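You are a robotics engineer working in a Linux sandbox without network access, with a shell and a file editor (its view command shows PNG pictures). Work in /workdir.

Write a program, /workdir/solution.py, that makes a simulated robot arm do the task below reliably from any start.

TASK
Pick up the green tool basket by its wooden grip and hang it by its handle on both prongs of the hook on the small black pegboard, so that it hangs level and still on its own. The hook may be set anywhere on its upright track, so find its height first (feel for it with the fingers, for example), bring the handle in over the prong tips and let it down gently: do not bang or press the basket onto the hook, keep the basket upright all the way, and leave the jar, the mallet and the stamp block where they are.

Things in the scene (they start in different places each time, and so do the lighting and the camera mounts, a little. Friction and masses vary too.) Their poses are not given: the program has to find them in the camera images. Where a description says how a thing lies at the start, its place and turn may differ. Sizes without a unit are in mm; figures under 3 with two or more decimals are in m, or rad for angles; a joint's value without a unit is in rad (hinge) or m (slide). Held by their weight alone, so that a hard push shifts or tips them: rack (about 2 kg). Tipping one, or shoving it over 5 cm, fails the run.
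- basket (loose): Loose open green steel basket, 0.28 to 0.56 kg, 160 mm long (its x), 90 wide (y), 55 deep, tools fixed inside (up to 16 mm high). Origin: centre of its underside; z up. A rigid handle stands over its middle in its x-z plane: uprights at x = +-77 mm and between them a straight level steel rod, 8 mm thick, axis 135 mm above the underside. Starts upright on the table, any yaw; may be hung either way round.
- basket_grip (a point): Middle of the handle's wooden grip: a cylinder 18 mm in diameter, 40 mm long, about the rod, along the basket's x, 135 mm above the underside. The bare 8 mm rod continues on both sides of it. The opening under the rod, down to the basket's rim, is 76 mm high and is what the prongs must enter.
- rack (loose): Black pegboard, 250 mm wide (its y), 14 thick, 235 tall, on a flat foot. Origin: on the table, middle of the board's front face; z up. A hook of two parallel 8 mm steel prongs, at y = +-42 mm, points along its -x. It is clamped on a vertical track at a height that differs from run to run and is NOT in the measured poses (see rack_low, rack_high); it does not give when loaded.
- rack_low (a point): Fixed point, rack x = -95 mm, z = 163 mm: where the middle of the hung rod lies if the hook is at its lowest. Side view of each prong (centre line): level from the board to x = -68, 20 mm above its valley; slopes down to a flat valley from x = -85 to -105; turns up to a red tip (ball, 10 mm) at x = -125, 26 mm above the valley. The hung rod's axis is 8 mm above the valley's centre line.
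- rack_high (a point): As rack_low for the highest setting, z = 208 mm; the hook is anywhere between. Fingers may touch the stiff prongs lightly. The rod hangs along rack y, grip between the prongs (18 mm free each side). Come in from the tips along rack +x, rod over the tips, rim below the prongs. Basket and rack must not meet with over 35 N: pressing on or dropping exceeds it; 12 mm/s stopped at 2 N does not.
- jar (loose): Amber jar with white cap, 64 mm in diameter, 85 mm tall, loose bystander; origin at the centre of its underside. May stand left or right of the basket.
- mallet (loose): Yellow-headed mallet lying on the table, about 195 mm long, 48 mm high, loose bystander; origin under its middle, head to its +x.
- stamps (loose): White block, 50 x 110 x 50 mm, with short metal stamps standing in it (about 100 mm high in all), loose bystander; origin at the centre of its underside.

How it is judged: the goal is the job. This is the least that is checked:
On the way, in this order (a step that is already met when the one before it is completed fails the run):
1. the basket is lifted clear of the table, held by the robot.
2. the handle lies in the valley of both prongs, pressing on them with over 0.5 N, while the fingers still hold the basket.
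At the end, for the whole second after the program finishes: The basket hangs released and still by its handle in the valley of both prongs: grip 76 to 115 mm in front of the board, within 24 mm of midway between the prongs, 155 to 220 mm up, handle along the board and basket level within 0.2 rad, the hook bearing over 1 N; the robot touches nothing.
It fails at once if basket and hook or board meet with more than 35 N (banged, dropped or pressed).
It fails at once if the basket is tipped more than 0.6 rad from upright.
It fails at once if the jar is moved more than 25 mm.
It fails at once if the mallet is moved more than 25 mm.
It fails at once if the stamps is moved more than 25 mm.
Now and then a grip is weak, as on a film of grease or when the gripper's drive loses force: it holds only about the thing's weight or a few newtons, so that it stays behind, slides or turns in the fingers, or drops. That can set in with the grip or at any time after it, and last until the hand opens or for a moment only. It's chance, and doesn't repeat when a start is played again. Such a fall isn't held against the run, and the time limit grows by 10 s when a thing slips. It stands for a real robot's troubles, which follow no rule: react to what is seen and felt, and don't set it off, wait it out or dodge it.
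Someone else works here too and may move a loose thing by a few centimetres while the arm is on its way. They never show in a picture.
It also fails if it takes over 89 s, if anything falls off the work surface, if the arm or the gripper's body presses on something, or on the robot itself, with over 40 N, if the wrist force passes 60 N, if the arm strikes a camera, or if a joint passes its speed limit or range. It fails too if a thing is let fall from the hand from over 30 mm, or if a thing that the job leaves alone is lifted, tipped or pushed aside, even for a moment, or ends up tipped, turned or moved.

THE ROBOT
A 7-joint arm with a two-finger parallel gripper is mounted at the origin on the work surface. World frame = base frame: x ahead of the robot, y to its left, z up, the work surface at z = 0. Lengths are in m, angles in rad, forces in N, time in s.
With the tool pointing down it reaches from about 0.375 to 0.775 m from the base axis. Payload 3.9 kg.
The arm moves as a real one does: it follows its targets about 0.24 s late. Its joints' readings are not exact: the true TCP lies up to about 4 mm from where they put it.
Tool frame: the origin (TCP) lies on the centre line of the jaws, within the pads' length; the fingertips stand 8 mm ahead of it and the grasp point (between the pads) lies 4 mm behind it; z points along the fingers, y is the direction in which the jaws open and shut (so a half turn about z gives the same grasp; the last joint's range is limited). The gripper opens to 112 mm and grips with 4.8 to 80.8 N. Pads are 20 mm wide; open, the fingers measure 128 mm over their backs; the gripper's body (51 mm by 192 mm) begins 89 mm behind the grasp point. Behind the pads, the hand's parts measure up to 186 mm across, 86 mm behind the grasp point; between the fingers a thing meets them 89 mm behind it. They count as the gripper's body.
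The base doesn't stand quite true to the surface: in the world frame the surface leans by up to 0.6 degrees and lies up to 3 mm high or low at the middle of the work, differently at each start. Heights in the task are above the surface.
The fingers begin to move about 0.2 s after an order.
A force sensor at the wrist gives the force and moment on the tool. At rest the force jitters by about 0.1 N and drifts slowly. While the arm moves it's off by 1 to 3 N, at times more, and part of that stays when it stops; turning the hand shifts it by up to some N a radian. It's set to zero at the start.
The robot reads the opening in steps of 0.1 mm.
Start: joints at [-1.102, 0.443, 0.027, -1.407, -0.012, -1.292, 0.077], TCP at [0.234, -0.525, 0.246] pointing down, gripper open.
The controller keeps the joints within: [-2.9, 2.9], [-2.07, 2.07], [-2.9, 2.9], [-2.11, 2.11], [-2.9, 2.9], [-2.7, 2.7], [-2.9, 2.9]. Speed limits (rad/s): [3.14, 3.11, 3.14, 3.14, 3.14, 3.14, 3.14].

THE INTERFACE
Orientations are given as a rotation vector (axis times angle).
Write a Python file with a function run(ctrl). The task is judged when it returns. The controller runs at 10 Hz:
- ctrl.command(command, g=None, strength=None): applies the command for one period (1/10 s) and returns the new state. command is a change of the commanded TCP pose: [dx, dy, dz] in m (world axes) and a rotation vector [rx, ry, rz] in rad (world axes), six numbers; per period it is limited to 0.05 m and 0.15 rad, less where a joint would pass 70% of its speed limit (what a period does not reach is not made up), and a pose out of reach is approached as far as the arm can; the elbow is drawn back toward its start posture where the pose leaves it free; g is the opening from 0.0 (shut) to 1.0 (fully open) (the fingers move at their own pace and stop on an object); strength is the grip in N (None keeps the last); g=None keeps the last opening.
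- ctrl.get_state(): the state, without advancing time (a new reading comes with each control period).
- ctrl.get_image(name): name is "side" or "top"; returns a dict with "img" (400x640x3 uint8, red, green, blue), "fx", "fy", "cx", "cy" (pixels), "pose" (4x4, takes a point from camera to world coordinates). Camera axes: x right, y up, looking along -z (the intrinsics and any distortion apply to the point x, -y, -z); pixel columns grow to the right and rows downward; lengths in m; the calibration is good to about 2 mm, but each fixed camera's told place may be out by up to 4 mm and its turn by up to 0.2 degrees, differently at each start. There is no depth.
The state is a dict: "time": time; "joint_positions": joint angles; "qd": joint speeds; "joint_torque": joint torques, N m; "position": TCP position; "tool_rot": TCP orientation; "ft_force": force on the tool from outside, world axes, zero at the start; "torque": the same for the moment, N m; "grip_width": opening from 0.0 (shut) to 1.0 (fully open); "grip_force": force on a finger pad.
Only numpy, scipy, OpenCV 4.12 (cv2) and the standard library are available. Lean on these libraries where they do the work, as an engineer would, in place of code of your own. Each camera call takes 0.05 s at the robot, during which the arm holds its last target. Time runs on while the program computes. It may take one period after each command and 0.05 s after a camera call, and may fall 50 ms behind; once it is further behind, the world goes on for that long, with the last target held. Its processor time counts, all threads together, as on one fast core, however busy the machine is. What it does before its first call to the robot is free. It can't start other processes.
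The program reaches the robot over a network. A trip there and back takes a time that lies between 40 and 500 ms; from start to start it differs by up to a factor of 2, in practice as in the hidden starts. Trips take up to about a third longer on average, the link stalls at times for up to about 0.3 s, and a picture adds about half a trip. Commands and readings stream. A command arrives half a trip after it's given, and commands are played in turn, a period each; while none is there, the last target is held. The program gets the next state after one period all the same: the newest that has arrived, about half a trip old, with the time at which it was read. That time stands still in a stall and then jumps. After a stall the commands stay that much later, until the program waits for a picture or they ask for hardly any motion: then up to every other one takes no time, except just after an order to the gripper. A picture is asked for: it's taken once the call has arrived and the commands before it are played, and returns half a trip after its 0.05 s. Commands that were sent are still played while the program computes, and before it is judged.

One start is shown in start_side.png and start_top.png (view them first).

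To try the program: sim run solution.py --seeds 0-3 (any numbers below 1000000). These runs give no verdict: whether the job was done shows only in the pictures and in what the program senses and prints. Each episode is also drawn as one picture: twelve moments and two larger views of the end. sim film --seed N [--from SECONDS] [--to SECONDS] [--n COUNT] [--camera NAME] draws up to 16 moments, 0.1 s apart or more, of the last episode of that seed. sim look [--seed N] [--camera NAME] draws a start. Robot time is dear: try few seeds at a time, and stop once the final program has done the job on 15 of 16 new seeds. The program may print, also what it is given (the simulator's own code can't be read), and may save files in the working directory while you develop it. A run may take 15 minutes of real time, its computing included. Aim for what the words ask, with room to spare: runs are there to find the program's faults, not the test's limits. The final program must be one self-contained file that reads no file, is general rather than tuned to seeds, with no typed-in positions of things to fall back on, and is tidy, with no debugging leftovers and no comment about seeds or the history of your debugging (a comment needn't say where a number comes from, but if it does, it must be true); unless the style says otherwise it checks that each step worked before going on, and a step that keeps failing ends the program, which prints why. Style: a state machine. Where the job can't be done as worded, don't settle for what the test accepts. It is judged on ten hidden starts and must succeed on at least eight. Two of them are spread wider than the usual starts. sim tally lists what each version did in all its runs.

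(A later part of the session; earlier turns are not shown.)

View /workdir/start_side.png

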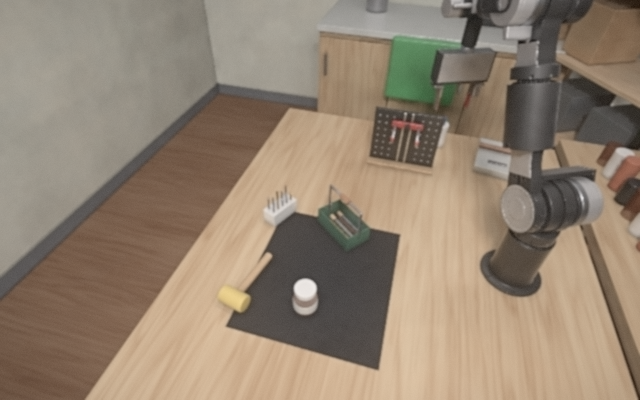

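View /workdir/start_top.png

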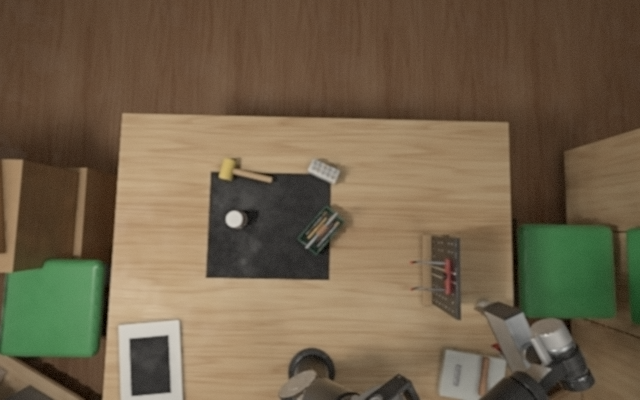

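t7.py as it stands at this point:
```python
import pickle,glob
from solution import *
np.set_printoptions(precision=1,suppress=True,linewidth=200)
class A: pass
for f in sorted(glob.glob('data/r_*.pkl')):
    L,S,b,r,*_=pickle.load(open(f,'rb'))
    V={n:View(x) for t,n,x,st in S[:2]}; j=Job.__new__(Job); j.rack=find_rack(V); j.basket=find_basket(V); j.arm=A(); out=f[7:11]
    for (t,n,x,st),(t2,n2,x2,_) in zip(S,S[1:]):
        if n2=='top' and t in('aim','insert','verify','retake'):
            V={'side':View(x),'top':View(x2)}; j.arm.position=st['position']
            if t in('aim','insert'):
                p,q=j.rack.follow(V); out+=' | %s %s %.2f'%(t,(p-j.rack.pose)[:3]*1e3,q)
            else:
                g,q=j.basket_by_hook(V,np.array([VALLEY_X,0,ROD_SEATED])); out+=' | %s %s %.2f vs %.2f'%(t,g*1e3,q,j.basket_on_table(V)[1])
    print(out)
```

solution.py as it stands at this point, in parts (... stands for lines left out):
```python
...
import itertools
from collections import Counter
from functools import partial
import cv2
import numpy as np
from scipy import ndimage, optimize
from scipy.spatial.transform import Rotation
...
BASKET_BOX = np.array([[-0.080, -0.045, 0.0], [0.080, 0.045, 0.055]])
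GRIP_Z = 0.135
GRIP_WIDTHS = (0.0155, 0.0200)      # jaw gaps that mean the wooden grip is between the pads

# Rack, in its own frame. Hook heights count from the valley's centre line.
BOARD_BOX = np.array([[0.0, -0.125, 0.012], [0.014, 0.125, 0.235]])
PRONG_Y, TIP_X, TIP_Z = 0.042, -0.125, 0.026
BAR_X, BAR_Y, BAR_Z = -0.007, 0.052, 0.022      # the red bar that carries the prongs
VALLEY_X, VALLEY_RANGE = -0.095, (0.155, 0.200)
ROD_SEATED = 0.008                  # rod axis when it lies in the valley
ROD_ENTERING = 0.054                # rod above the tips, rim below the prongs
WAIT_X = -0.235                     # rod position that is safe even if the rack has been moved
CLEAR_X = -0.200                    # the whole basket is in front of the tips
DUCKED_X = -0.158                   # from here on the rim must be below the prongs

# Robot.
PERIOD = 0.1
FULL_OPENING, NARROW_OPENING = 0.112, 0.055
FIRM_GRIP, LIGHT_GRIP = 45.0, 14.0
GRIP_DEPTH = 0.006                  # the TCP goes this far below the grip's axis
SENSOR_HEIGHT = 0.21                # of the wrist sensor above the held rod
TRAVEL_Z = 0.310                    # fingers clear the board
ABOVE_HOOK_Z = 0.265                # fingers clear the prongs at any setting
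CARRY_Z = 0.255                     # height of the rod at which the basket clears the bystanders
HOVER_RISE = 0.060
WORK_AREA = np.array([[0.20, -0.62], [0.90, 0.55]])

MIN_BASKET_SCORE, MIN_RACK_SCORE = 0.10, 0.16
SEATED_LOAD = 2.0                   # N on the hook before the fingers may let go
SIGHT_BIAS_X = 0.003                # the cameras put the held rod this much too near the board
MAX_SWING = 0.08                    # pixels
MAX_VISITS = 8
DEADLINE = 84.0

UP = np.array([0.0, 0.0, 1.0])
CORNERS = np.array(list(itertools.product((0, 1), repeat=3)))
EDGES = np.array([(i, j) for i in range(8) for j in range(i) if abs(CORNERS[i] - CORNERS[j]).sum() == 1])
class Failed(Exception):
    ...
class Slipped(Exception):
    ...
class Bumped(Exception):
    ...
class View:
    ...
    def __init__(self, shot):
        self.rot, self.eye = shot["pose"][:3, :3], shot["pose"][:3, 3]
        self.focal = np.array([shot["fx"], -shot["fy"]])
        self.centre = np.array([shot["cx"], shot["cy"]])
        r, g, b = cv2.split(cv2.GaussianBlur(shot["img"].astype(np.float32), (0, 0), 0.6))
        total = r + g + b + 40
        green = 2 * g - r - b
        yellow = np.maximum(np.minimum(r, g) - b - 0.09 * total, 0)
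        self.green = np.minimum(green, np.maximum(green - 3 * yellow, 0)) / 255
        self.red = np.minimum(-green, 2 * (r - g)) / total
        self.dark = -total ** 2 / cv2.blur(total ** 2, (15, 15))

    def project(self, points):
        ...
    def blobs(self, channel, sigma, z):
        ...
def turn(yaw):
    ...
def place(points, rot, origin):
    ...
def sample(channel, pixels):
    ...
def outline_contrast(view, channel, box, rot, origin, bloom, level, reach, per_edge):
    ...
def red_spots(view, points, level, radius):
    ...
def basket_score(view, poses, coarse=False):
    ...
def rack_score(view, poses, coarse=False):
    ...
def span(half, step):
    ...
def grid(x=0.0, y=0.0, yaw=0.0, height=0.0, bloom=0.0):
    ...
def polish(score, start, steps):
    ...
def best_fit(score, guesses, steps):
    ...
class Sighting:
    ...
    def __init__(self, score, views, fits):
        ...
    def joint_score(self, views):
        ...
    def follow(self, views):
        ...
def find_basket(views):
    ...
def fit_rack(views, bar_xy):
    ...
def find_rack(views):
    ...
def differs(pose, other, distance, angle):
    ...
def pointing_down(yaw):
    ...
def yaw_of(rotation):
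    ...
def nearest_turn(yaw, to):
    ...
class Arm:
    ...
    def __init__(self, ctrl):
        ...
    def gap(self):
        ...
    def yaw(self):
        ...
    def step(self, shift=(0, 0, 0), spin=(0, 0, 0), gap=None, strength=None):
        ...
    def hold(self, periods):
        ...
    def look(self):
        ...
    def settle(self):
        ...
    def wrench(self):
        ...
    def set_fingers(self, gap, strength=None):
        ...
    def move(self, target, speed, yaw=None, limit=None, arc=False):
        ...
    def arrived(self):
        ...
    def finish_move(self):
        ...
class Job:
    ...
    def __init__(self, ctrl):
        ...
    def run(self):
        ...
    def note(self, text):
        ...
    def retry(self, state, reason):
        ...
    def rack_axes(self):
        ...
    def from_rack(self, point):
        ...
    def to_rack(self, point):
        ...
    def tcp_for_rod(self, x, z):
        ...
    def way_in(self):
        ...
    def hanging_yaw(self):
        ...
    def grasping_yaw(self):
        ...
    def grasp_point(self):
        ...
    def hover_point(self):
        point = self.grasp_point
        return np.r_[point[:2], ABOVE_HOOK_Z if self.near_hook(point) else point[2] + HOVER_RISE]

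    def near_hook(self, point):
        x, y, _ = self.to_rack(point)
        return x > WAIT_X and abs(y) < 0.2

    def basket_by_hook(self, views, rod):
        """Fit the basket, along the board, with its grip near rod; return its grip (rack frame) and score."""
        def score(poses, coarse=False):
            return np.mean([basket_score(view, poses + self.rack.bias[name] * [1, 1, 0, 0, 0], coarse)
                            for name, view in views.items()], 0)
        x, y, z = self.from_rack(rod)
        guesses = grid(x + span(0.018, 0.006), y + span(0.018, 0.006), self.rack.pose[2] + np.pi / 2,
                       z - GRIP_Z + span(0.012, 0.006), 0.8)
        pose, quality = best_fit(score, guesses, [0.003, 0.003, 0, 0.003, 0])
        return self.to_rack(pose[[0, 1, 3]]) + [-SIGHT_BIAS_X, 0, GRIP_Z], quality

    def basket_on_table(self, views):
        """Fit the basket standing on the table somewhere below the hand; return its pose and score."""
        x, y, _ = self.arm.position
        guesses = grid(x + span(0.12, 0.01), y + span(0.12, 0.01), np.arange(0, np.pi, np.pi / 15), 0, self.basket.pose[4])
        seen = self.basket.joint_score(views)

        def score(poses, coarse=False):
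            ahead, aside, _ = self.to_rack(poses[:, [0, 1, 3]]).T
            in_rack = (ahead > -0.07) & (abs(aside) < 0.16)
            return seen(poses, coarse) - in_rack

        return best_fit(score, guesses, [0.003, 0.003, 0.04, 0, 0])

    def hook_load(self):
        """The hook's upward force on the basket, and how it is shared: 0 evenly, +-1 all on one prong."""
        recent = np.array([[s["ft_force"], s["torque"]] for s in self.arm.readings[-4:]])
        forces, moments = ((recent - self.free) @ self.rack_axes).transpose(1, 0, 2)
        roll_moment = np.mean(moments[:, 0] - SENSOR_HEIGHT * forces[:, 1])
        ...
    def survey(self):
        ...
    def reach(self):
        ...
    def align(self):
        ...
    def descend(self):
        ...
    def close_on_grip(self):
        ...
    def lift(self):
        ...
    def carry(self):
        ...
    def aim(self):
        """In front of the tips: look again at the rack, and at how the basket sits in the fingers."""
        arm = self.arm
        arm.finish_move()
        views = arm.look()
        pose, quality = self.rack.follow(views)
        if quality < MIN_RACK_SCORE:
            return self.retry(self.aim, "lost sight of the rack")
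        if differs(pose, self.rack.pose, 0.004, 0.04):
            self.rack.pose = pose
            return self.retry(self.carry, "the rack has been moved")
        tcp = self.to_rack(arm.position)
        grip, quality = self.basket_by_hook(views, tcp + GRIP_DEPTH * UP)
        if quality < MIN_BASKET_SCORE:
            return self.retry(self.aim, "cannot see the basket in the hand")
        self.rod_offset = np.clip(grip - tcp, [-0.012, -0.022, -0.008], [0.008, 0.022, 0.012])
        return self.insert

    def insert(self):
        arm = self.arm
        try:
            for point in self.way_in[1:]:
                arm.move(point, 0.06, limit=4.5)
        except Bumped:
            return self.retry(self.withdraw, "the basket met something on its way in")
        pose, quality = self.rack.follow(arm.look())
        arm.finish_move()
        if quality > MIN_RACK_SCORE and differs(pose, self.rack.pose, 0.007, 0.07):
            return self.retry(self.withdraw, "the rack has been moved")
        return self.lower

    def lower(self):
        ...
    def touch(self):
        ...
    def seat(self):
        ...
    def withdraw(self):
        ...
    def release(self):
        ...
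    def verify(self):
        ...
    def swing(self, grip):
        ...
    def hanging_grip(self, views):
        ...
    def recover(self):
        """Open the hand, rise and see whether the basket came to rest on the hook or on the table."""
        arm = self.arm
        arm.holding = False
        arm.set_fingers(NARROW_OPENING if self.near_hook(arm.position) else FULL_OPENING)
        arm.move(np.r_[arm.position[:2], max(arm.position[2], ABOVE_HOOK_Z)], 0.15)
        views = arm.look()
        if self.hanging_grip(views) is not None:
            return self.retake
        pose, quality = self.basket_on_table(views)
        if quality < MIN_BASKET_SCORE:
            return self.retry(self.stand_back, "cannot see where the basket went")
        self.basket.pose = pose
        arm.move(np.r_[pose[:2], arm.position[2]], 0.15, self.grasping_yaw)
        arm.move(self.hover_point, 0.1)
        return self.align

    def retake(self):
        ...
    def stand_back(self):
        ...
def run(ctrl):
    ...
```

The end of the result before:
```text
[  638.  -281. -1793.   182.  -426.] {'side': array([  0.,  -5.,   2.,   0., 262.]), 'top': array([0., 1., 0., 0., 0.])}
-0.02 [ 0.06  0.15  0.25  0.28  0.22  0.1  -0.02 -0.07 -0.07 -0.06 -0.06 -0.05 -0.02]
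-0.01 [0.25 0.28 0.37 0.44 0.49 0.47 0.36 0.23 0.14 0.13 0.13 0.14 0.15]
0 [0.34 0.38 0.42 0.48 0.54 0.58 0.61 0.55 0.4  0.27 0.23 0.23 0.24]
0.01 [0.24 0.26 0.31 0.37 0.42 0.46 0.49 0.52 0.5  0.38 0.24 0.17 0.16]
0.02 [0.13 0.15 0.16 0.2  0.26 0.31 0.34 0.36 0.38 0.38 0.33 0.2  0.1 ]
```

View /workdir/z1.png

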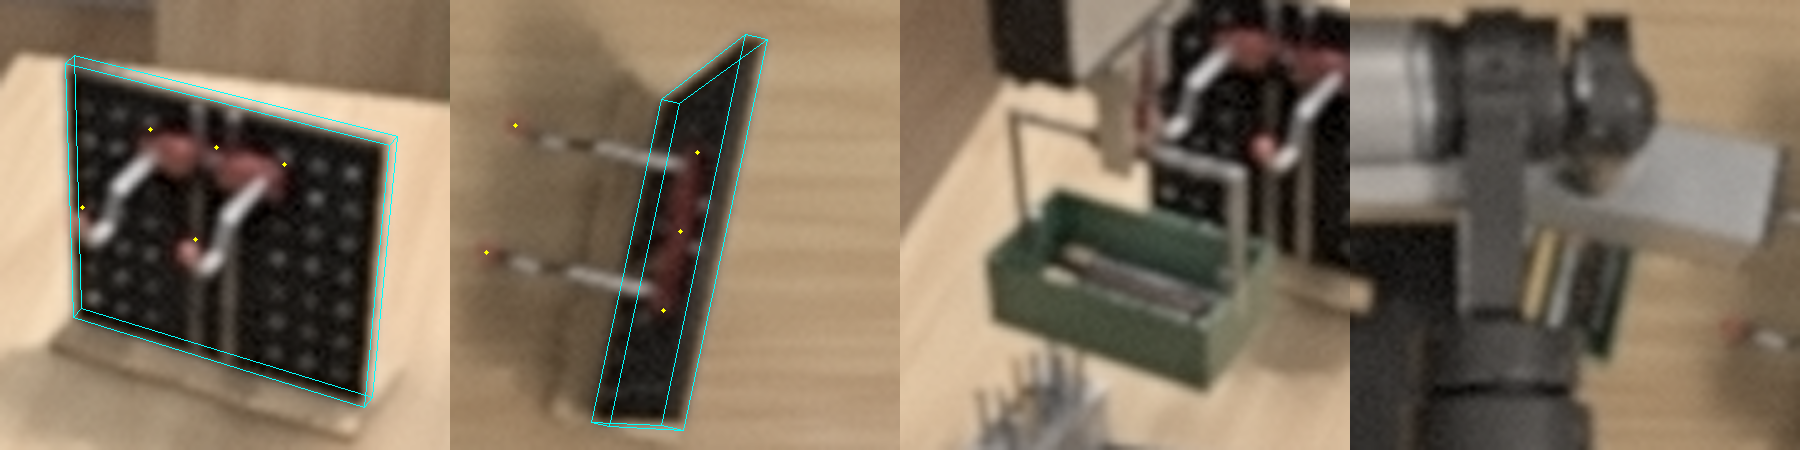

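```bash
cd /workdir; python3 - <<'E'
s=open('solution.py').read()
def rep(a,b,c=1):
    global s
    assert s.count(a)>=1,a
    s=s.replace(a,b)
def between(a,b,new):
    global s
    i=s.index(a); j=s.index(b,i); s=s[:i]+new+s[j:]
rep("self.red = np.minimum(-green, 2 * (r - g)) / total","self.red = np.minimum(-green, 2 * (r - g)) / 255")
between("    def basket_by_hook","    def basket_on_table",'''    def basket_by_hook(self, views, rod):
        """Fit the basket, along the board, with its grip near rod; return its grip (rack frame) and score."""
        x, y, z = self.from_rack(rod + [SIGHT_BIAS_X, 0, -GRIP_Z])
        expected = np.array([x, y, self.hanging_yaw, z, 0.8])

        def score(poses, coarse=False):
            seen = [basket_score(view, poses + self.rack.bias[name] * [1, 1, 0, 0, 0], coarse)
                    for name, view in views.items()]
            # The arm may hide the basket from above: stay near what is expected unless it shows otherwise.
            return np.mean(seen, 0) - 160 * ((poses - expected) ** 2).sum(1)

        guesses = expected + grid(span(0.018, 0.006), span(0.018, 0.006), height=span(0.012, 0.006))
        pose, quality = best_fit(score, guesses, [0.003, 0.003, 0, 0.003, 0])
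        return self.to_rack(pose[[0, 1, 3]]) + [-SIGHT_BIAS_X, 0, GRIP_Z], quality

    def sight_rod(self, views):
        """Note where the cameras see the held grip, which takes out their errors and the arm's."""
        tcp = self.to_rack(self.arm.position)
        grip, quality = self.basket_by_hook(views, tcp + GRIP_DEPTH * UP)
        if quality > MIN_BASKET_SCORE:
            self.rod_offset = np.clip(grip - tcp, [-0.012, -0.022, -0.008], [0.008, 0.022, 0.014])
        return quality > MIN_BASKET_SCORE

''')
between("        tcp = self.to_rack(arm.position)\n        grip, quality = self.basket_by_hook(views, tcp","        return self.insert",'''        if not self.sight_rod(views):
            return self.retry(self.aim, "cannot see the basket in the hand")
''')
rep('''        pose, quality = self.rack.follow(arm.look())
        arm.finish_move()
''','''        views = arm.look()
        arm.finish_move()
        pose, quality = self.rack.follow(views)
''')
rep('''            return self.retry(self.withdraw, "the rack has been moved")
''','''            return self.retry(self.withdraw, "the rack has been moved")
        self.sight_rod(views)
''')
open('solution.py','w').write(s)
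E
cat > t7.py <<'E'
import pickle,glob
from solution import *
np.set_printoptions(precision=0,suppress=True,linewidth=200,sign=' ')
class A: pass
E=[]
for f in sorted(glob.glob('data/r_*.pkl')):
    L,S,b,r,*_=pickle.load(open(f,'rb'))
    V={n:View(x) for t,n,x,st in S[:2]}; j=Job.__new__(Job); j.rack=find_rack(V); j.basket=find_basket(V); j.arm=A(); out=f[7:11]
    q0=[rack_score(V[n],(j.rack.pose+j.rack.bias[n])[None])[0] for n in V]
    zc=[st['position'][2] for t,p,st in L if t=='release'][0]; ht=zc+GRIP_DEPTH-ROD_SEATED
    out+=' q %.2f %.2f dy %3.0f h %.0f err %4.1f'%(*q0,(j.rack.bias['side']-j.rack.bias['top'])[1]*1e3,j.rack.pose[3]*1e3,(j.rack.pose[3]-ht)*1e3)
    e=[(j.rack.pose[3]-ht)*1e3]; res={}
    for (t,n,x,st),(t2,n2,x2,_) in zip(S,S[1:]):
        if n2=='top' and t in('aim','insert','verify'):
            V={'side':View(x),'top':View(x2)}; j.arm.position=st['position']
            if t in('aim','insert'):
                p,q=j.rack.follow(V); mv=np.linalg.norm((p-j.rack.pose)[:2])*1e3
                if mv>5: j.rack.pose=p
                ok=j.sight_rod(V); ez=(j.tcp_for_rod(VALLEY_X,ROD_SEATED)[2]-zc)*1e3
                res[t]=(' | %s mv %.0f q %.2f off %s %d ez %4.1f'%(t,mv,q,j.rod_offset*1e3,ok,ez),ez)
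                if '6303' in f: print(res[t][0])
            else:
                g,q=j.basket_by_hook(V,np.array([VALLEY_X,0,ROD_SEATED])); res[t]=(' | %s %.2f vs %.2f'%(g*1e3,q,j.basket_on_table(V)[1]),0)
    print(out+''.join(v[0] for v in res.values())); E.append(e+[res['aim'][1],res['insert'][1]])
np.set_printoptions(precision=1); print(np.mean(E,0),np.std(E,0))
E
python3 t7.py; python3 t6.py 6303 g26 5472 4640 5359 3932 | awk '{print}' | cut -c1-120
```

View /workdir/z1.png

```text
3932 q 0.48 0.40 dy  -4 h 159 err -3.0 | aim mv 0 q 0.31 off [-2.  0.  3.] 1 ez  0.4 | insert mv 0 q 0.30 off [-2.  1.  3.] 1 ez  0.0 | [-99.   2.   4.] 0.28 vs 0.18
4347 q 0.69 0.40 dy   4 h 159 err  4.4 | aim mv 0 q 0.44 off [-6.  0.  8.] 1 ez  2.2 | insert mv 0 q 0.34 off [-4.  1.  6.] 1 ez  4.3 | [-94.   2.   7.] 0.41 vs 0.33
4389 q 0.62 0.43 dy  -3 h 186 err -1.8 | aim mv 0 q 0.38 off [-5.  1.  6.] 1 ez -1.7 | insert mv 0 q 0.34 off [-2.  1.  4.] 1 ez  0.6 | [-95.  -2.   8.] 0.23 vs 0.09
4640 q 0.53 0.42 dy  13 h 189 err -0.5 | aim mv 0 q 0.29 off [-4.  6.  5.] 1 ez  1.0 | insert mv 1 q 0.30 off [-4.  5.  0.] 1 ez  5.1 | [-96.  -0.   7.] 0.48 vs 0.22
4825 q 0.49 0.43 dy   7 h 179 err  4.3 | aim mv 0 q 0.33 off [-3.  2.  7.] 1 ez  3.6 | insert mv 1 q 0.28 off [-3.  3.  2.] 1 ez  8.5 | [-95.   1.   5.] 0.36 vs 0.16
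4915 q 0.52 0.43 dy  -5 h 197 err  3.2 | aim mv 1 q 0.44 off [-1. -0.  7.] 1 ez  2.5 | insert mv 0 q 0.34 off [-0.  0.  6.] 1 ez  3.4 | [-94.  -1.   7.] 0.23 vs 0.14
4921 q 0.63 0.38 dy  -1 h 159 err  2.0 | aim mv 1 q 0.38 off [-5.  0.  5.] 1 ez  3.0 | insert mv 0 q 0.33 off [-5.  2.  2.] 1 ez  5.9 | [-95.   1.   7.] 0.42 vs 0.28
5054 q 0.64 0.41 dy  -3 h 202 err  3.7 | aim mv 0 q 0.45 off [-2. -1.  6.] 1 ez  3.4 | insert mv 1 q 0.37 off [ 1.  1.  6.] 1 ez  3.4 | [-94.   3.   6.] 0.37 vs 0.18
5359 q 0.56 0.47 dy   4 h 171 err  7.8 | aim mv 1 q 0.40 off [-2.  1.  9.] 1 ez  5.0 | insert mv 0 q 0.34 off [ 1.  2.  8.] 1 ez  5.5 | [-94.   2.   4.] 0.27 vs 0.16
5472 q 0.59 0.51 dy  -8 h 186 err  1.4 | aim mv 1 q 0.42 off [ 2.  3.  5.] 1 ez  2.6 | insert mv 2 q 0.29 off [ 2.  4.  3.] 1 ez  4.7 | [-101.    0.    3.] 0.37 vs 0.18
5659 q 0.59 0.37 dy  -5 h 172 err -0.9 | aim mv 1 q 0.30 off [-4. -1.  3.] 1 ez  2.1 | insert mv 2 q 0.30 off [-2. -1.  2.] 1 ez  3.0 | [-96.   1.   4.] 0.29 vs 0.15
5685 q 0.64 0.45 dy  -9 h 166 err  2.6 | aim mv 0 q 0.40 off [-4. -0.  2.] 1 ez  6.7 | insert mv 0 q 0.31 off [-7. -1.  2.] 1 ez  6.3 | [-96.   3.   5.] 0.42 vs 0.20
6242 q 0.58 0.37 dy   9 h 186 err  6.6 | aim mv 0 q 0.38 off [-6. -0.  7.] 1 ez  5.3 | insert mv 1 q 0.29 off [-4.  1.  3.] 1 ez  9.2 | [-94.   2.   5.] 0.25 vs 0.12
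 | aim mv 1 q 0.50 off [-1.  0.  1.] 1 ez  9.1
 | aim mv 18 q 0.54 off [-2.  0.  3.] 1 ez  7.9
 | aim mv 1 q 0.46 off [-2.  1.  4.] 1 ez  6.8
 | aim mv 21 q 0.50 off [-1.  1.  3.] 1 ez  7.2
 | aim mv 0 q 0.44 off [-1.  1.  3.] 1 ez  7.2
 | insert mv 1 q 0.31 off [-0. -0.  5.] 1 ez  5.9
6303 q 0.69 0.53 dy  -6 h 173 err  4.5 | aim mv 0 q 0.44 off [-1.  1.  3.] 1 ez  7.2 | insert mv 1 q 0.31 off [-0. -0.  5.] 1 ez  5.9 | [-97.  -4.   2.] 0.26 vs 0.16
[ 2.4  3.1  4.7] [ 3.   2.3  2.5]
g0_870. 1.02 [  633.  -323. -1301.   167.  -268.] [ 2. -9.  0.  0. -5.] ['0.60', '0.47']
g10_350 0.63 [  482.  -456. -1785.   180.  -302.] [   0.    7.    2.    0. -145.] ['0.49', '0.44']
g11_356 0.65 [  393.  -364. -1853.   159.  -374.] [  8.  -5.  -3.   0. 191.] ['0.48', '0.40']
g1_869. 0.88 [  571.  -321. -1865.   194.  -180.] [  -5.    3.    1.    0. -393.] ['0.65', '0.43']
g26_119 0.63 [  624.  -320. -1846.   186.   -13.] [  -7.    9.   -1.    0. -359.] ['0.58', '0.37']
g2_1467 0.77 [  407.  -433. -1815.   182.  -233.] [   3.   11.   -2.    0. -257.] ['0.63', '0.50']
g3_1469 0.82 [  527.  -401. -1524.   156.  -397.] [ -0.  -4.  -0.   0. 232.] ['0.64', '0.47']
g4_1471 0.80 [  435.  -288. -1708.   159.  -220.] [   1.    5.    4.    0. -396.] ['0.69', '0.40']
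g5_1472 0.85 [  558.  -424. -1827.   183.  -385.] [  4.  -2.   1.   0. 266.] ['0.56', '0.51']
g6_2464 0.77 [  505.  -273. -1640.   201.  -257.] [   1.   -3.   -1.    0. -151.] ['0.64', '0.40']
g7_2519 0.73 [  536.  -338. -1735.   171.  -219.] [   3.    4.    3.    0. -269.] ['0.56', '0.47']
g8_2525 0.86 [  464.  -392. -1406.   189.  -187.] [  -3.   13.    0.    0. -494.] ['0.53', '0.42']
g9_2522 0.72 [  491.  -307. -1393.   197.  -231.] [  -2.   -4.   -4.    0. -240.] ['0.52', '0.44']
r_3932. 0.71 [  393.  -364. -1851.   159.  -399.] [  7.  -4.  -2.   0. 212.] ['0.48', '0.40']
r_4347. 0.76 [  435.  -288. -1695.   159.  -217.] [   2.    4.   -5.    0. -404.] ['0.69', '0.40']
r_4389. 0.83 [  439.  -256. -1355.   186.  -311.] [   4.   -3.   -1.    0. -258.] ['0.62', '0.43']
r_4640. 0.71 [  464.  -392. -1406.   189.  -234.] [  -3.   13.   -0.    0. -445.] ['0.53', '0.42']
r_4825. 0.80 [  482.  -456. -1784.   179.  -319.] [   0.    7.   -0.    0. -137.] ['0.49', '0.43']
r_4915. 0.73 [  491.  -307. -1396.   197.  -260.] [  -2.   -5.   -2.    0. -201.] ['0.52', '0.43']
r_4921. 0.79 [  492.  -326. -1714.   159.  -187.] [  -4.   -1.   -0.    0. -310.] ['0.63', '0.38']
r_5054. 0.85 [  505.  -273. -1639.   202.  -285.] [   1.   -3.   -2.    0. -125.] ['0.64', '0.41']
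r_5359. 0.69 [  536.  -338. -1735.   171.  -220.] [   3.    4.    1.    0. -273.] ['0.56', '0.47']
r_5472. 0.78 [  548.  -467. -1668.   186.  -205.] [  8.  -8.   1.   0. -86.] ['0.59', '0.51']
r_5659. 0.87 [  566.  -292. -1765.   172.  -351.] [  5.  -5.  -3.   0. 112.] ['0.59', '0.37']
r_5685. 0.80 [  568.  -431. -1647.   166.  -252.] [   6.   -9.    1.    0. -132.] ['0.64', '0.45']
r_6242. 0.65 [  624.  -320. -1847.   186.   -28.] [  -7.    9.   -0.    0. -322.] ['0.58', '0.37']
r_6303. 0.82 [  639.  -281. -1792.   173.  -450.] [  0.  -6.  -4.   0. 292.] ['0.69', '0.53']
```

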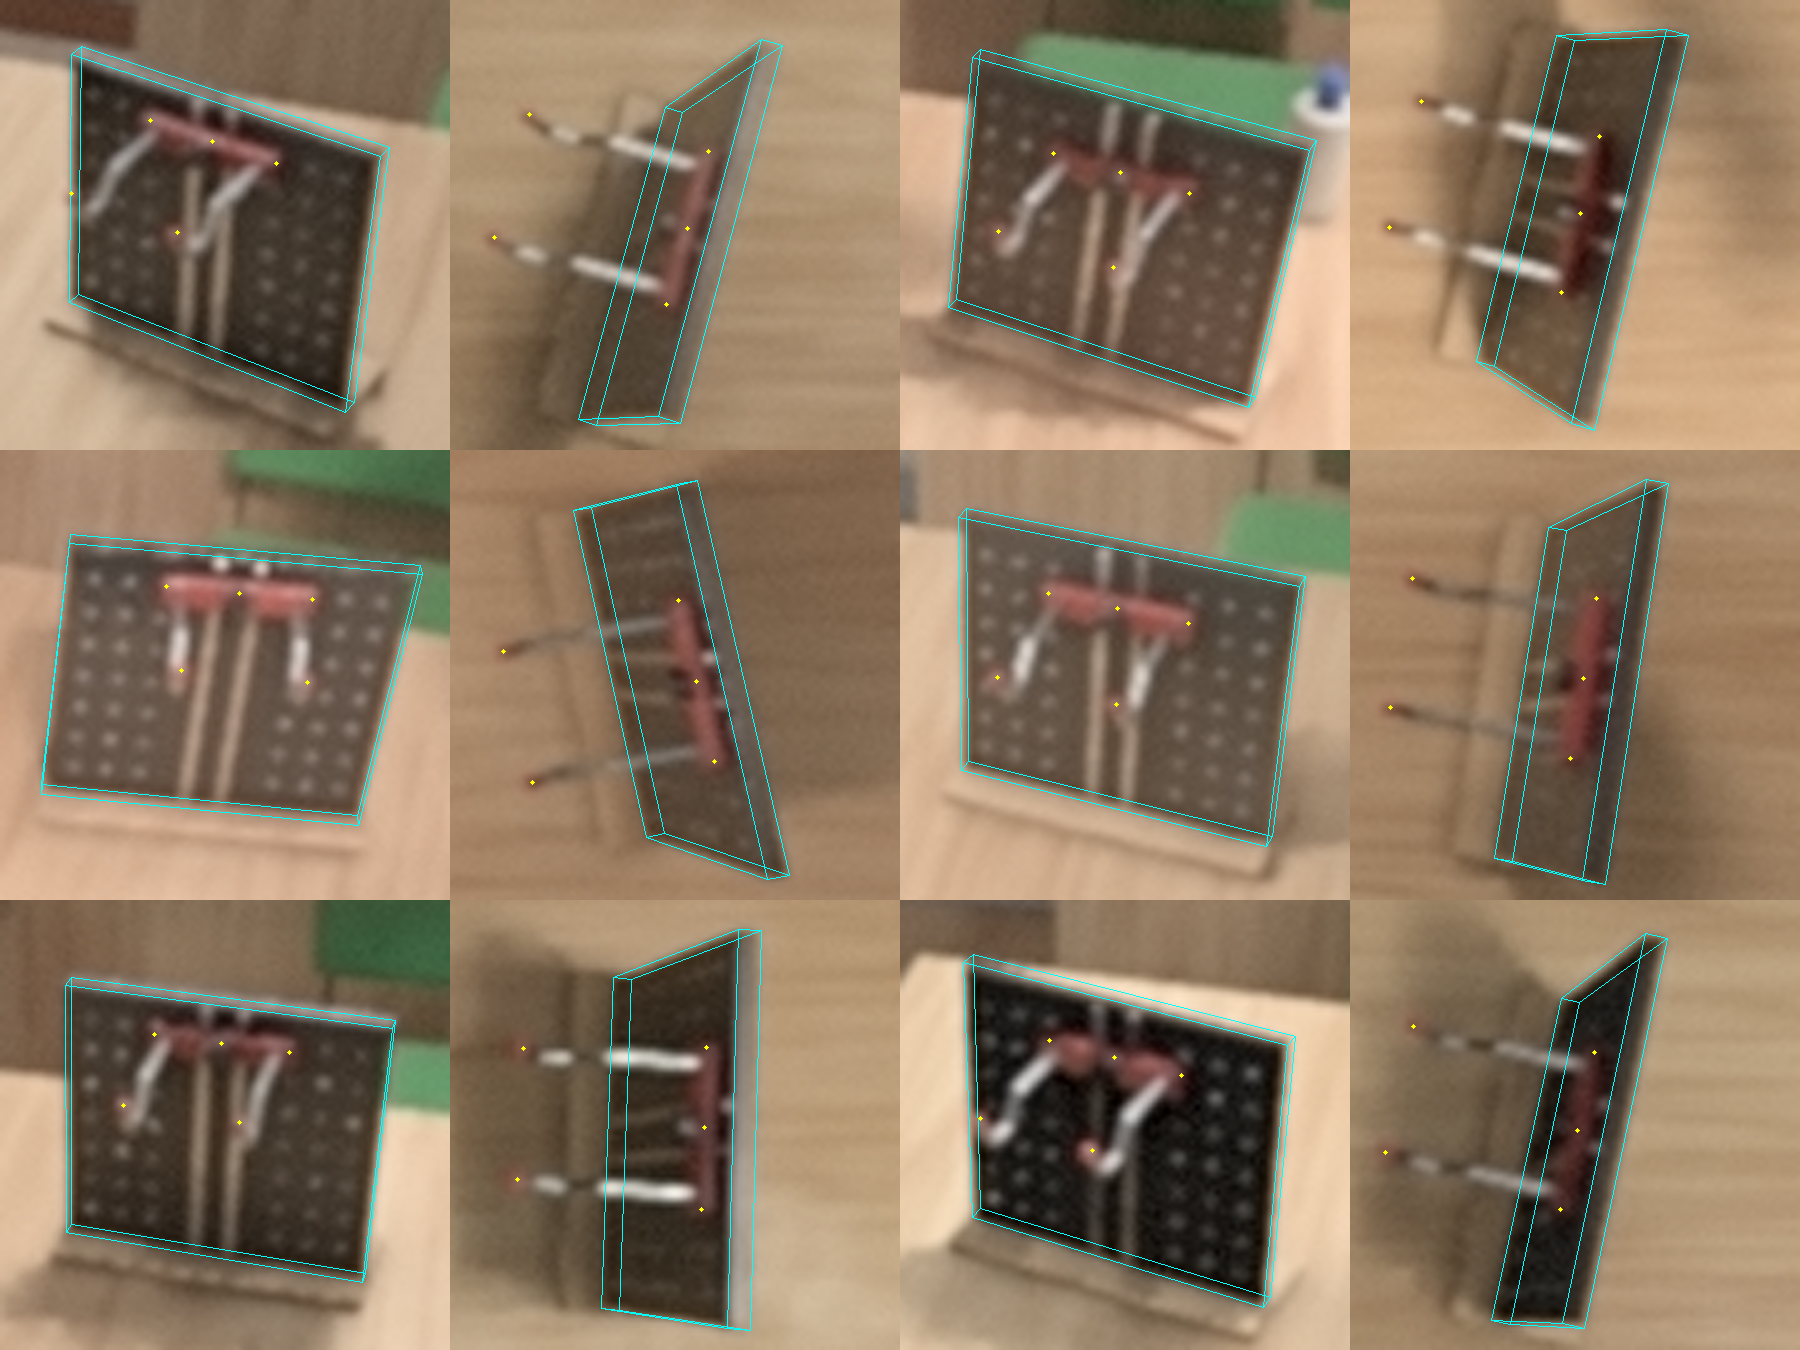

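```bash
cd /workdir; python3 - <<'E'
s=open('solution.py').read()
def rep(a,b,c=1):
    global s
    assert s.count(a)>=1,a
    s=s.replace(a,b)
rep("SIGHT_BIAS_X = 0.003                # the cameras put the held rod this much too near the board","SIGHT_BIAS = np.array([0.003, 0.0, -0.004])     # where the outline fit puts the rod, from where touch does")
rep("rod + [SIGHT_BIAS_X, 0, -GRIP_Z]","rod + SIGHT_BIAS - GRIP_Z * UP")
rep(" + [-SIGHT_BIAS_X, 0, GRIP_Z]"," - SIGHT_BIAS + GRIP_Z * UP")
rep("ROD_ENTERING = 0.054","ROD_ENTERING = 0.055")
rep("[0.008, 0.022, 0.014]","[0.008, 0.022, 0.016]")
rep("arm.move(point, 0.06, limit=4.5)","arm.move(point, 0.045, limit=4.0)")
open('solution.py','w').write(s)
E
python3 t7.py | tail -1; sim run solution.py --seeds 104 | grep -v drawn; sim run solution.py --seeds 200-207 | grep -v drawn
```

```text
[ 2.4  0.4  2.3] [ 3.   2.3  2.1]
seed 104: ran (40.93 s, 1.43 s of it while the program computed)
  peaks (forces smoothed over 0.04 s; joint_speed as a share of its limit): {'wrist_N': 5.55, 'joint_speed': 0.19}
  printed:
    31.4 s: the prongs bear 4.8 N, shared 54:46
    39.5 s: the basket hangs still, 97 mm from the board, +1 mm from the middle, 179 mm up
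1 run
seed 200: ran (40.01 s, 1.35 s of it while the program computed)
  peaks (forces smoothed over 0.04 s; joint_speed as a share of its limit): {'wrist_N': 6.11, 'joint_speed': 0.18}
  printed:
    30.5 s: the prongs bear 4.6 N, shared 54:46
    38.6 s: the basket hangs still, 97 mm from the board, +0 mm from the middle, 189 mm up
seed 201: ran (42.68 s, 1.18 s of it while the program computed)
  peaks (forces smoothed over 0.04 s; joint_speed as a share of its limit): {'wrist_N': 4.13, 'joint_speed': 0.24}
  printed:
    33.0 s: the prongs bear 3.7 N, shared 34:66
    41.3 s: the basket hangs still, 96 mm from the board, +1 mm from the middle, 193 mm up
seed 202: ran (37.43 s, 1.21 s of it while the program computed)
  peaks (forces smoothed over 0.04 s; joint_speed as a share of its limit): {'wrist_N': 5.66, 'joint_speed': 0.19}
  printed:
    28.3 s: the prongs bear 3.5 N, shared 25:75
    36.1 s: the basket hangs still, 95 mm from the board, -1 mm from the middle, 178 mm up
seed 203: ran (42.84 s, 1.39 s of it while the program computed)
  peaks (forces smoothed over 0.04 s; joint_speed as a share of its limit): {'wrist_N': 5.76, 'joint_speed': 0.19}; upsets: ['basket was moved 23 mm at 7.6 s']
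  printed:
    33.2 s: the prongs bear 3.6 N, shared 42:58
    41.5 s: the basket hangs still, 96 mm from the board, +1 mm from the middle, 179 mm up
seed 204: ran (43.88 s, 1.44 s of it while the program computed)
  peaks (forces smoothed over 0.04 s; joint_speed as a share of its limit): {'wrist_N': 5.58, 'joint_speed': 0.21}
  printed:
    34.2 s: the prongs bear 3.8 N, shared 55:45
    42.5 s: the basket hangs still, 98 mm from the board, +2 mm from the middle, 164 mm up
seed 205: ran (44.18 s, 1.19 s of it while the program computed)
  peaks (forces smoothed over 0.04 s; joint_speed as a share of its limit): {'wrist_N': 5.08, 'joint_speed': 0.19}; upsets: ['basket was moved 21 mm at 7.5 s']
  printed:
    34.8 s: the prongs bear 4.7 N, shared 49:51
    42.8 s: the basket hangs still, 98 mm from the board, -0 mm from the middle, 183 mm up
seed 206: ran (41.19 s, 1.27 s of it while the program computed)
  peaks (forces smoothed over 0.04 s; joint_speed as a share of its limit): {'wrist_N': 4.35, 'joint_speed': 0.45}; upsets: ['basket was moved 22 mm at 6.4 s']
  printed:
    31.6 s: the prongs bear 3.5 N, shared 58:42
    39.8 s: the basket hangs still, 96 mm from the board, +0 mm from the middle, 202 mm up
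seed 207: ran (42.9 s, 1.25 s of it while the program computed)
  peaks (forces smoothed over 0.04 s; joint_speed as a share of its limit): {'wrist_N': 4.99, 'joint_speed': 0.31}; upsets: ['basket was moved 16 mm at 6.3 s']
  printed:
    33.4 s: the prongs bear 5.8 N, shared 56:44
    41.5 s: the basket hangs still, 97 mm from the board, +2 mm from the middle, 204 mm up
8 run
```

```bash
cd /workdir; sim run solution.py --seeds 208-215 | grep -v drawn; python3 - <<'E'
import cv2,glob,numpy as np
t=[]
for s in range(200,216):
    im=cv2.imread(glob.glob('/workdir/pics/film_*_%d.png'%s)[0]); t.append(cv2.resize(im[745:985,800:1060],None,fx=1.8,fy=1.8,interpolation=cv2.INTER_CUBIC))
cv2.imwrite('/workdir/z1.png',np.vstack([np.hstack(t[i:i+4]) for i in range(0,16,4)]))
E
sim tally
```

View /workdir/z1.png

```text
seed 208: ran (43.59 s, 1.36 s of it while the program computed)
  peaks (forces smoothed over 0.04 s; joint_speed as a share of its limit): {'wrist_N': 5.42, 'joint_speed': 0.25}
  printed:
    33.6 s: the prongs bear 4.9 N, shared 45:55
    42.2 s: the basket hangs still, 98 mm from the board, -0 mm from the middle, 209 mm up
seed 209: ran (42.27 s, 1.21 s of it while the program computed)
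  peaks (forces smoothed over 0.04 s; joint_speed as a share of its limit): {'wrist_N': 4.3, 'joint_speed': 0.23}
  printed:
    32.9 s: the prongs bear 4.0 N, shared 41:59
    40.9 s: the basket hangs still, 95 mm from the board, +0 mm from the middle, 170 mm up
seed 210: ran (44.58 s, 1.36 s of it while the program computed)
  peaks (forces smoothed over 0.04 s; joint_speed as a share of its limit): {'wrist_N': 3.99, 'joint_speed': 0.19}; upsets: ['basket was moved 23 mm at 6.6 s']
  printed:
    12.5 s: no firm hold of the grip (gap 17.7 mm, 12 N)
    35.2 s: the prongs bear 4.3 N, shared 52:48
    43.2 s: the basket hangs still, 94 mm from the board, -1 mm from the middle, 163 mm up
seed 211: ran (42.34 s, 1.33 s of it while the program computed)
  peaks (forces smoothed over 0.04 s; joint_speed as a share of its limit): {'wrist_N': 5.03, 'joint_speed': 0.19}; upsets: ['basket was moved 22 mm at 6.6 s']
  printed:
    32.9 s: the prongs bear 4.0 N, shared 51:49
    41.0 s: the basket hangs still, 94 mm from the board, -1 mm from the middle, 178 mm up
seed 212: ran (46.85 s, 1.14 s of it while the program computed)
  peaks (forces smoothed over 0.04 s; joint_speed as a share of its limit): {'wrist_N': 4.83, 'joint_speed': 0.18}
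  printed:
    10.5 s: no firm hold of the grip (gap 17.5 mm, 18 N)
    15.1 s: no firm hold of the grip (gap 17.3 mm, 31 N)
    37.5 s: the prongs bear 4.1 N, shared 43:57
    45.5 s: the basket hangs still, 96 mm from the board, -0 mm from the middle, 171 mm up
seed 213: ran (43.32 s, 1.23 s of it while the program computed)
  peaks (forces smoothed over 0.04 s; joint_speed as a share of its limit): {'wrist_N': 4.27, 'joint_speed': 0.21}
  printed:
    33.3 s: the prongs bear 4.3 N, shared 60:40
    41.9 s: the basket hangs still, 96 mm from the board, -0 mm from the middle, 182 mm up
seed 214: ran (54.74 s, 1.52 s of it while the program computed)
  peaks (forces smoothed over 0.04 s; joint_speed as a share of its limit): {'wrist_N': 5.81, 'joint_speed': 0.18}; upsets: ['basket was moved 24 mm at 7.1 s']
  printed:
    14.4 s: the basket slipped out during 'lift'
    44.8 s: the prongs bear 5.7 N, shared 50:50
    53.4 s: the basket hangs still, 96 mm from the board, +1 mm from the middle, 186 mm up
seed 215: ran (39.88 s, 1.39 s of it while the program computed)
  peaks (forces smoothed over 0.04 s; joint_speed as a share of its limit): {'wrist_N': 5.08, 'joint_speed': 0.36}; upsets: ['basket was moved 25 mm at 5.6 s']
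  printed:
    30.2 s: the prongs bear 3.8 N, shared 43:57
    38.5 s: the basket hangs still, 98 mm from the board, -0 mm from the middle, 187 mm up
8 run
versions 1-1: 13 runs
version 2, exp.py: 3 runs, on seeds 0-2; peak wrist force 10 N, highest fall 0 mm, largest shift of a thing to be left alone 0 mm
version 3, dev.py: 4 runs, on seeds 1-4; peak wrist force 10 N, highest fall 0 mm, largest shift of a thing to be left alone 0 mm
version 4, dev.py: 8 runs, on seeds 5-12; peak wrist force 6 N, highest fall 0 mm, largest shift of a thing to be left alone 0 mm
version 5, fa.py: 1 runs, on seeds 13; peak wrist force 13 N, highest fall 78 mm, largest shift of a thing to be left alone 0 mm
version 6, fb.py: 1 runs, on seeds 14; peak wrist force 5 N, highest fall 24 mm, largest shift of a thing to be left alone 0 mm
version 7, fc.py: 1 runs, on seeds 15; peak wrist force 0 N, highest fall 0 mm, largest shift of a thing to be left alone 0 mm
version 8, fd.py: 1 runs, on seeds 16; peak wrist force 5 N, highest fall 0 mm, largest shift of a thing to be left alone 0 mm
version 9, fc.py: 1 runs, on seeds 15; peak wrist force 5 N, highest fall 58 mm, largest shift of a thing to be left alone 0 mm
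version 10, fe.py: 1 runs, on seeds 17; peak wrist force 5 N, highest fall 67 mm, largest shift of a thing to be left alone 0 mm
version 11, solution.py: 8 runs, on seeds 100-107; peak wrist force 9 N, highest fall 0 mm, largest shift of a thing to be left alone 0 mm
version 12, dev.py: 1 runs, on seeds 104; peak wrist force 9 N, highest fall 0 mm, largest shift of a thing to be left alone 0 mm
version 13, solution.py as it stands: 17 runs, on seeds 104,200-215; peak wrist force 6 N, highest fall 29 mm, largest shift of a thing to be left alone 0 mm
```

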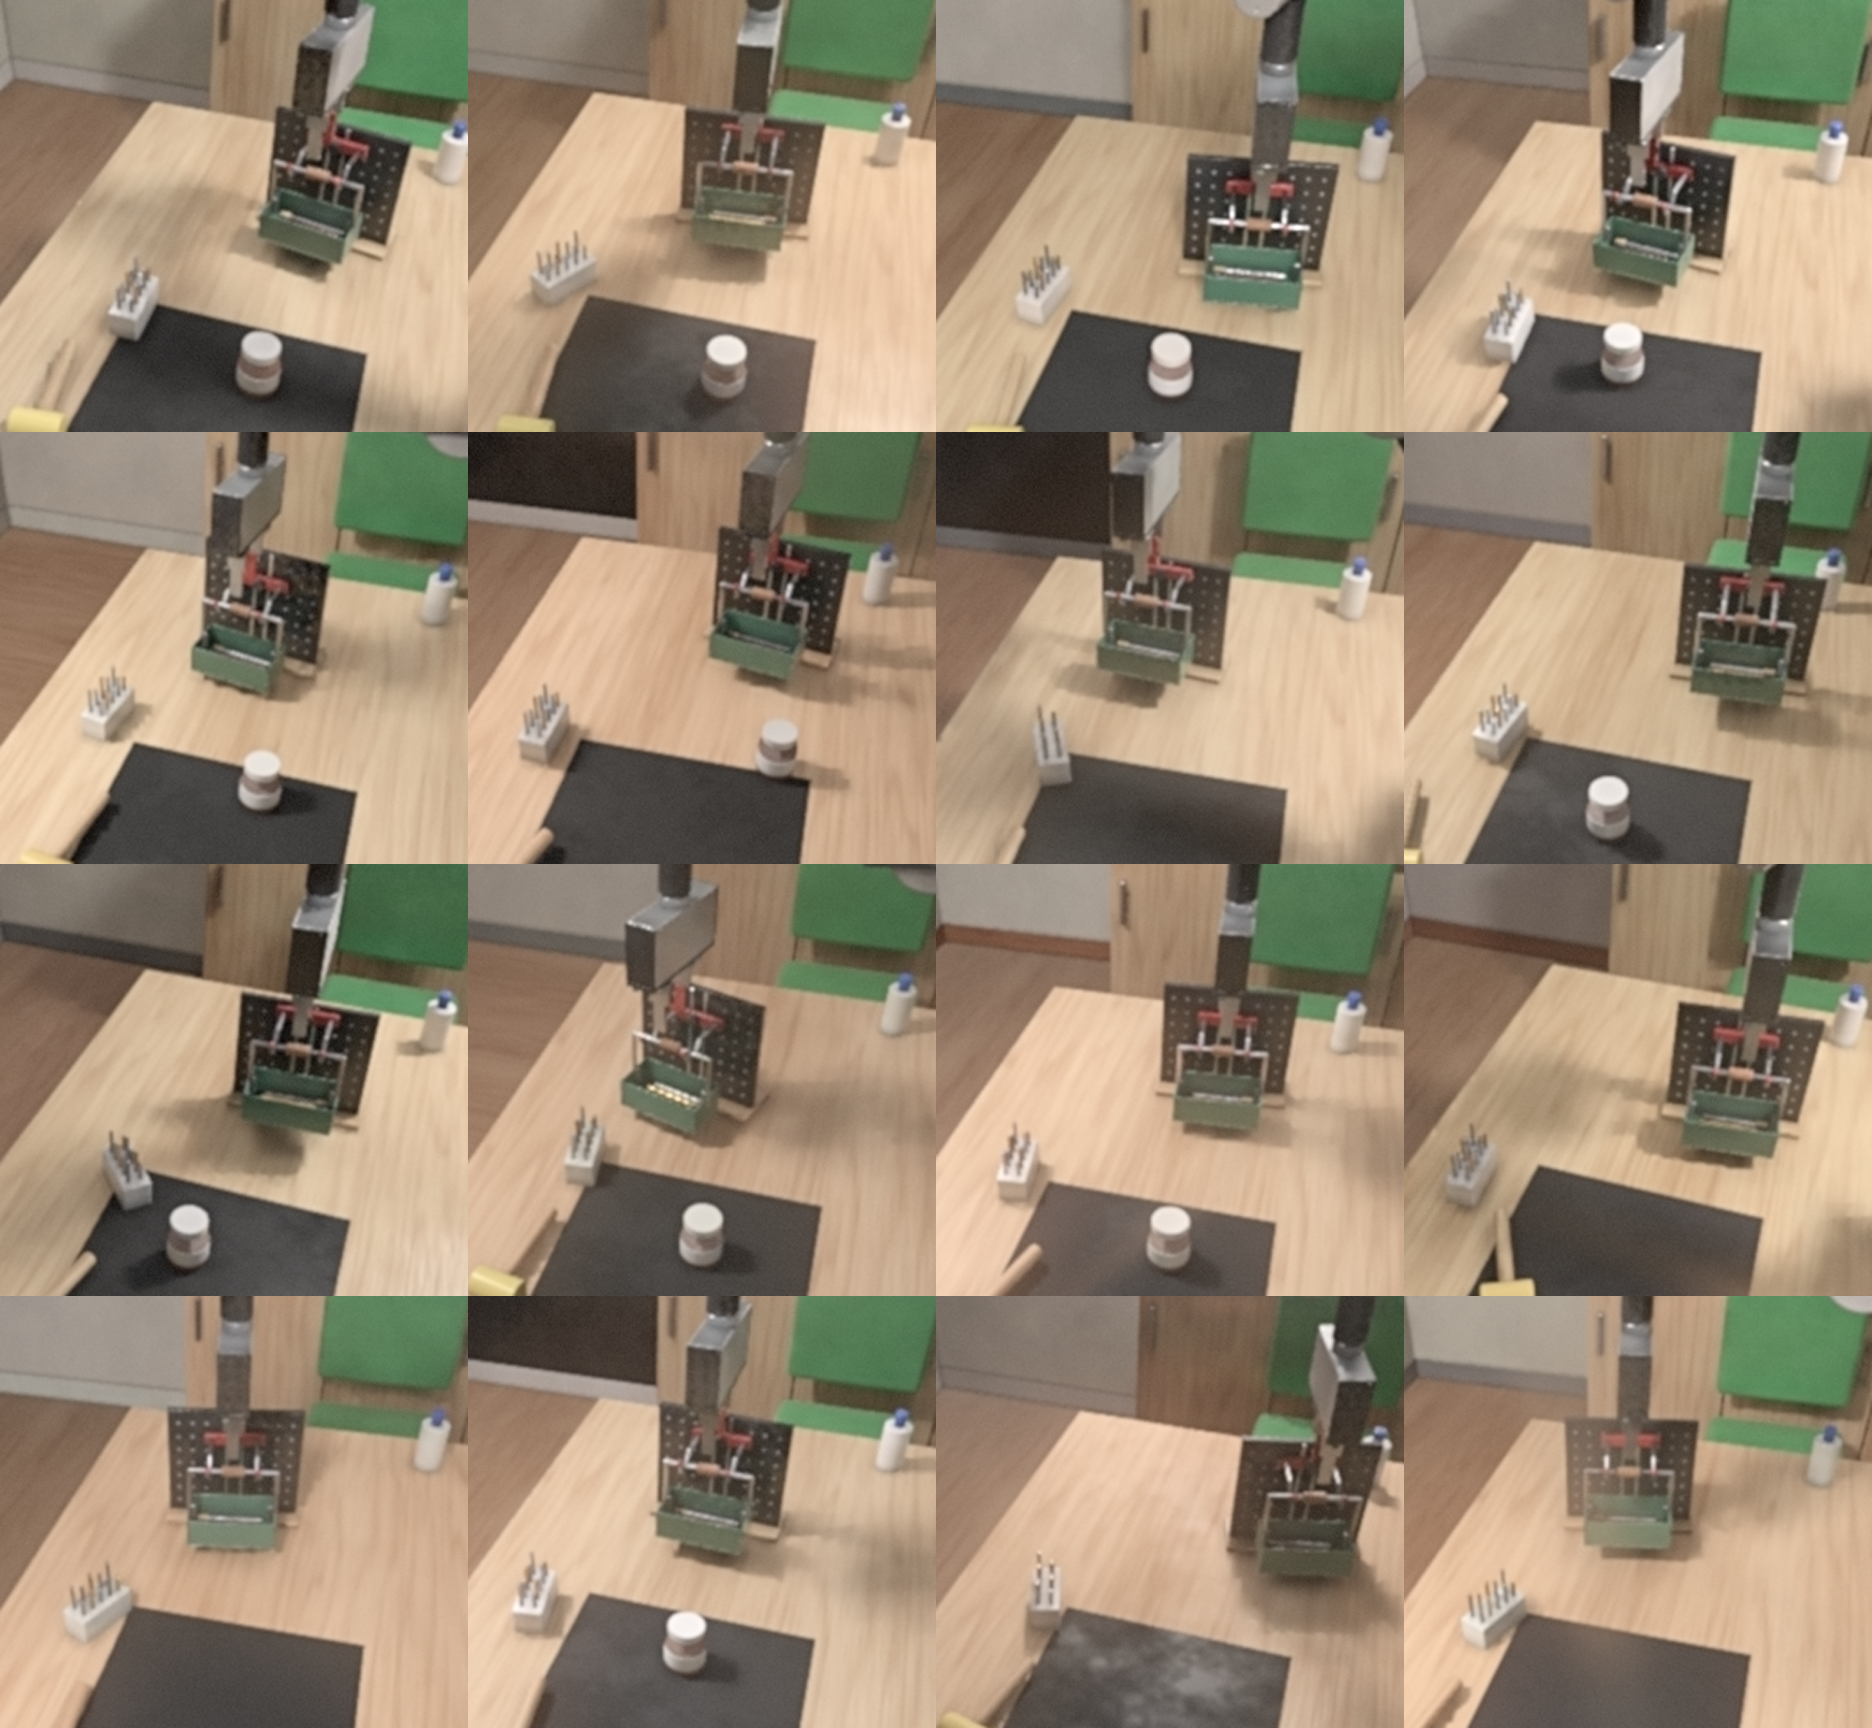

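```bash
cd /workdir; sed -n 1,66p solution.py; python3 - <<'E'
import re
s=open('solution.py').read()
print([n for n in set(re.findall(r'\b[A-Z][A-Z_]{2,}\b',s))|set(re.findall(r'def (\w+)',s)) if len(re.findall(r'\b'+n+r'\b',s))<2], re.findall(r'seed|open\(|pickle',s))
E
rm -rf fa.py fb.py fc.py fd.py fe.py exp*.py dev*.py t?.py v*.py c.py p.py sw.py grab.py z?.png m_*.png data __pycache__; ls
```

```text
"""Hang the green tool basket on the pegboard's two-pronged hook.

Both cameras locate the basket, the rack and the hook's height by fitting outline models. The arm
takes the basket by its grip, brings the rod in over the tips, feels for the valley with the wrist
sensor, lets the hook take the weight and eases the fingers open. The steps form a state machine.
"""
import itertools
from collections import Counter
from functools import partial

import cv2
import numpy as np
from scipy import ndimage, optimize
from scipy.spatial.transform import Rotation

# Basket, in its own frame.
BASKET_BOX = np.array([[-0.080, -0.045, 0.0], [0.080, 0.045, 0.055]])
GRIP_Z = 0.135
GRIP_WIDTHS = (0.0155, 0.0200)      # jaw gaps that mean the wooden grip is between the pads

# Rack, in its own frame. Hook heights count from the valley's centre line.
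BOARD_BOX = np.array([[0.0, -0.125, 0.012], [0.014, 0.125, 0.235]])
PRONG_Y, TIP_X, TIP_Z = 0.042, -0.125, 0.026
BAR_X, BAR_Y, BAR_Z = -0.007, 0.052, 0.022      # the red bar that carries the prongs
VALLEY_X, VALLEY_RANGE = -0.095, (0.155, 0.200)
ROD_SEATED = 0.008                  # rod axis when it lies in the valley
ROD_ENTERING = 0.055                # rod above the tips, rim below the prongs
WAIT_X = -0.235                     # rod position that is safe even if the rack has been moved
CLEAR_X = -0.200                    # the whole basket is in front of the tips
DUCKED_X = -0.158                   # from here on the rim must be below the prongs

# Robot.
PERIOD = 0.1
FULL_OPENING, NARROW_OPENING = 0.112, 0.055
FIRM_GRIP, LIGHT_GRIP = 45.0, 14.0
GRIP_DEPTH = 0.006                  # the TCP goes this far below the grip's axis
SENSOR_HEIGHT = 0.21                # of the wrist sensor above the held rod
TRAVEL_Z = 0.310                    # fingers clear the board
ABOVE_HOOK_Z = 0.265                # fingers clear the prongs at any setting
CARRY_Z = 0.255                     # height of the rod at which the basket clears the bystanders
HOVER_RISE = 0.060
WORK_AREA = np.array([[0.20, -0.62], [0.90, 0.55]])

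MIN_BASKET_SCORE, MIN_RACK_SCORE = 0.10, 0.16
SEATED_LOAD = 2.0                   # N on the hook before the fingers may let go
SIGHT_BIAS = np.array([0.003, 0.0, -0.004])     # where the outline fit puts the rod, from where touch does
MAX_SWING = 0.08                    # pixels
MAX_VISITS = 8
DEADLINE = 84.0

UP = np.array([0.0, 0.0, 1.0])
CORNERS = np.array(list(itertools.product((0, 1), repeat=3)))
EDGES = np.array([(i, j) for i in range(8) for j in range(i) if abs(CORNERS[i] - CORNERS[j]).sum() == 1])


class Failed(Exception):
    """The job cannot go on."""


class Slipped(Exception):
    """The grip has left the fingers."""


class Bumped(Exception):
    """A move through what should be free space met something."""

[] []
pics
solution.py
start_side.png
start_top.png
```

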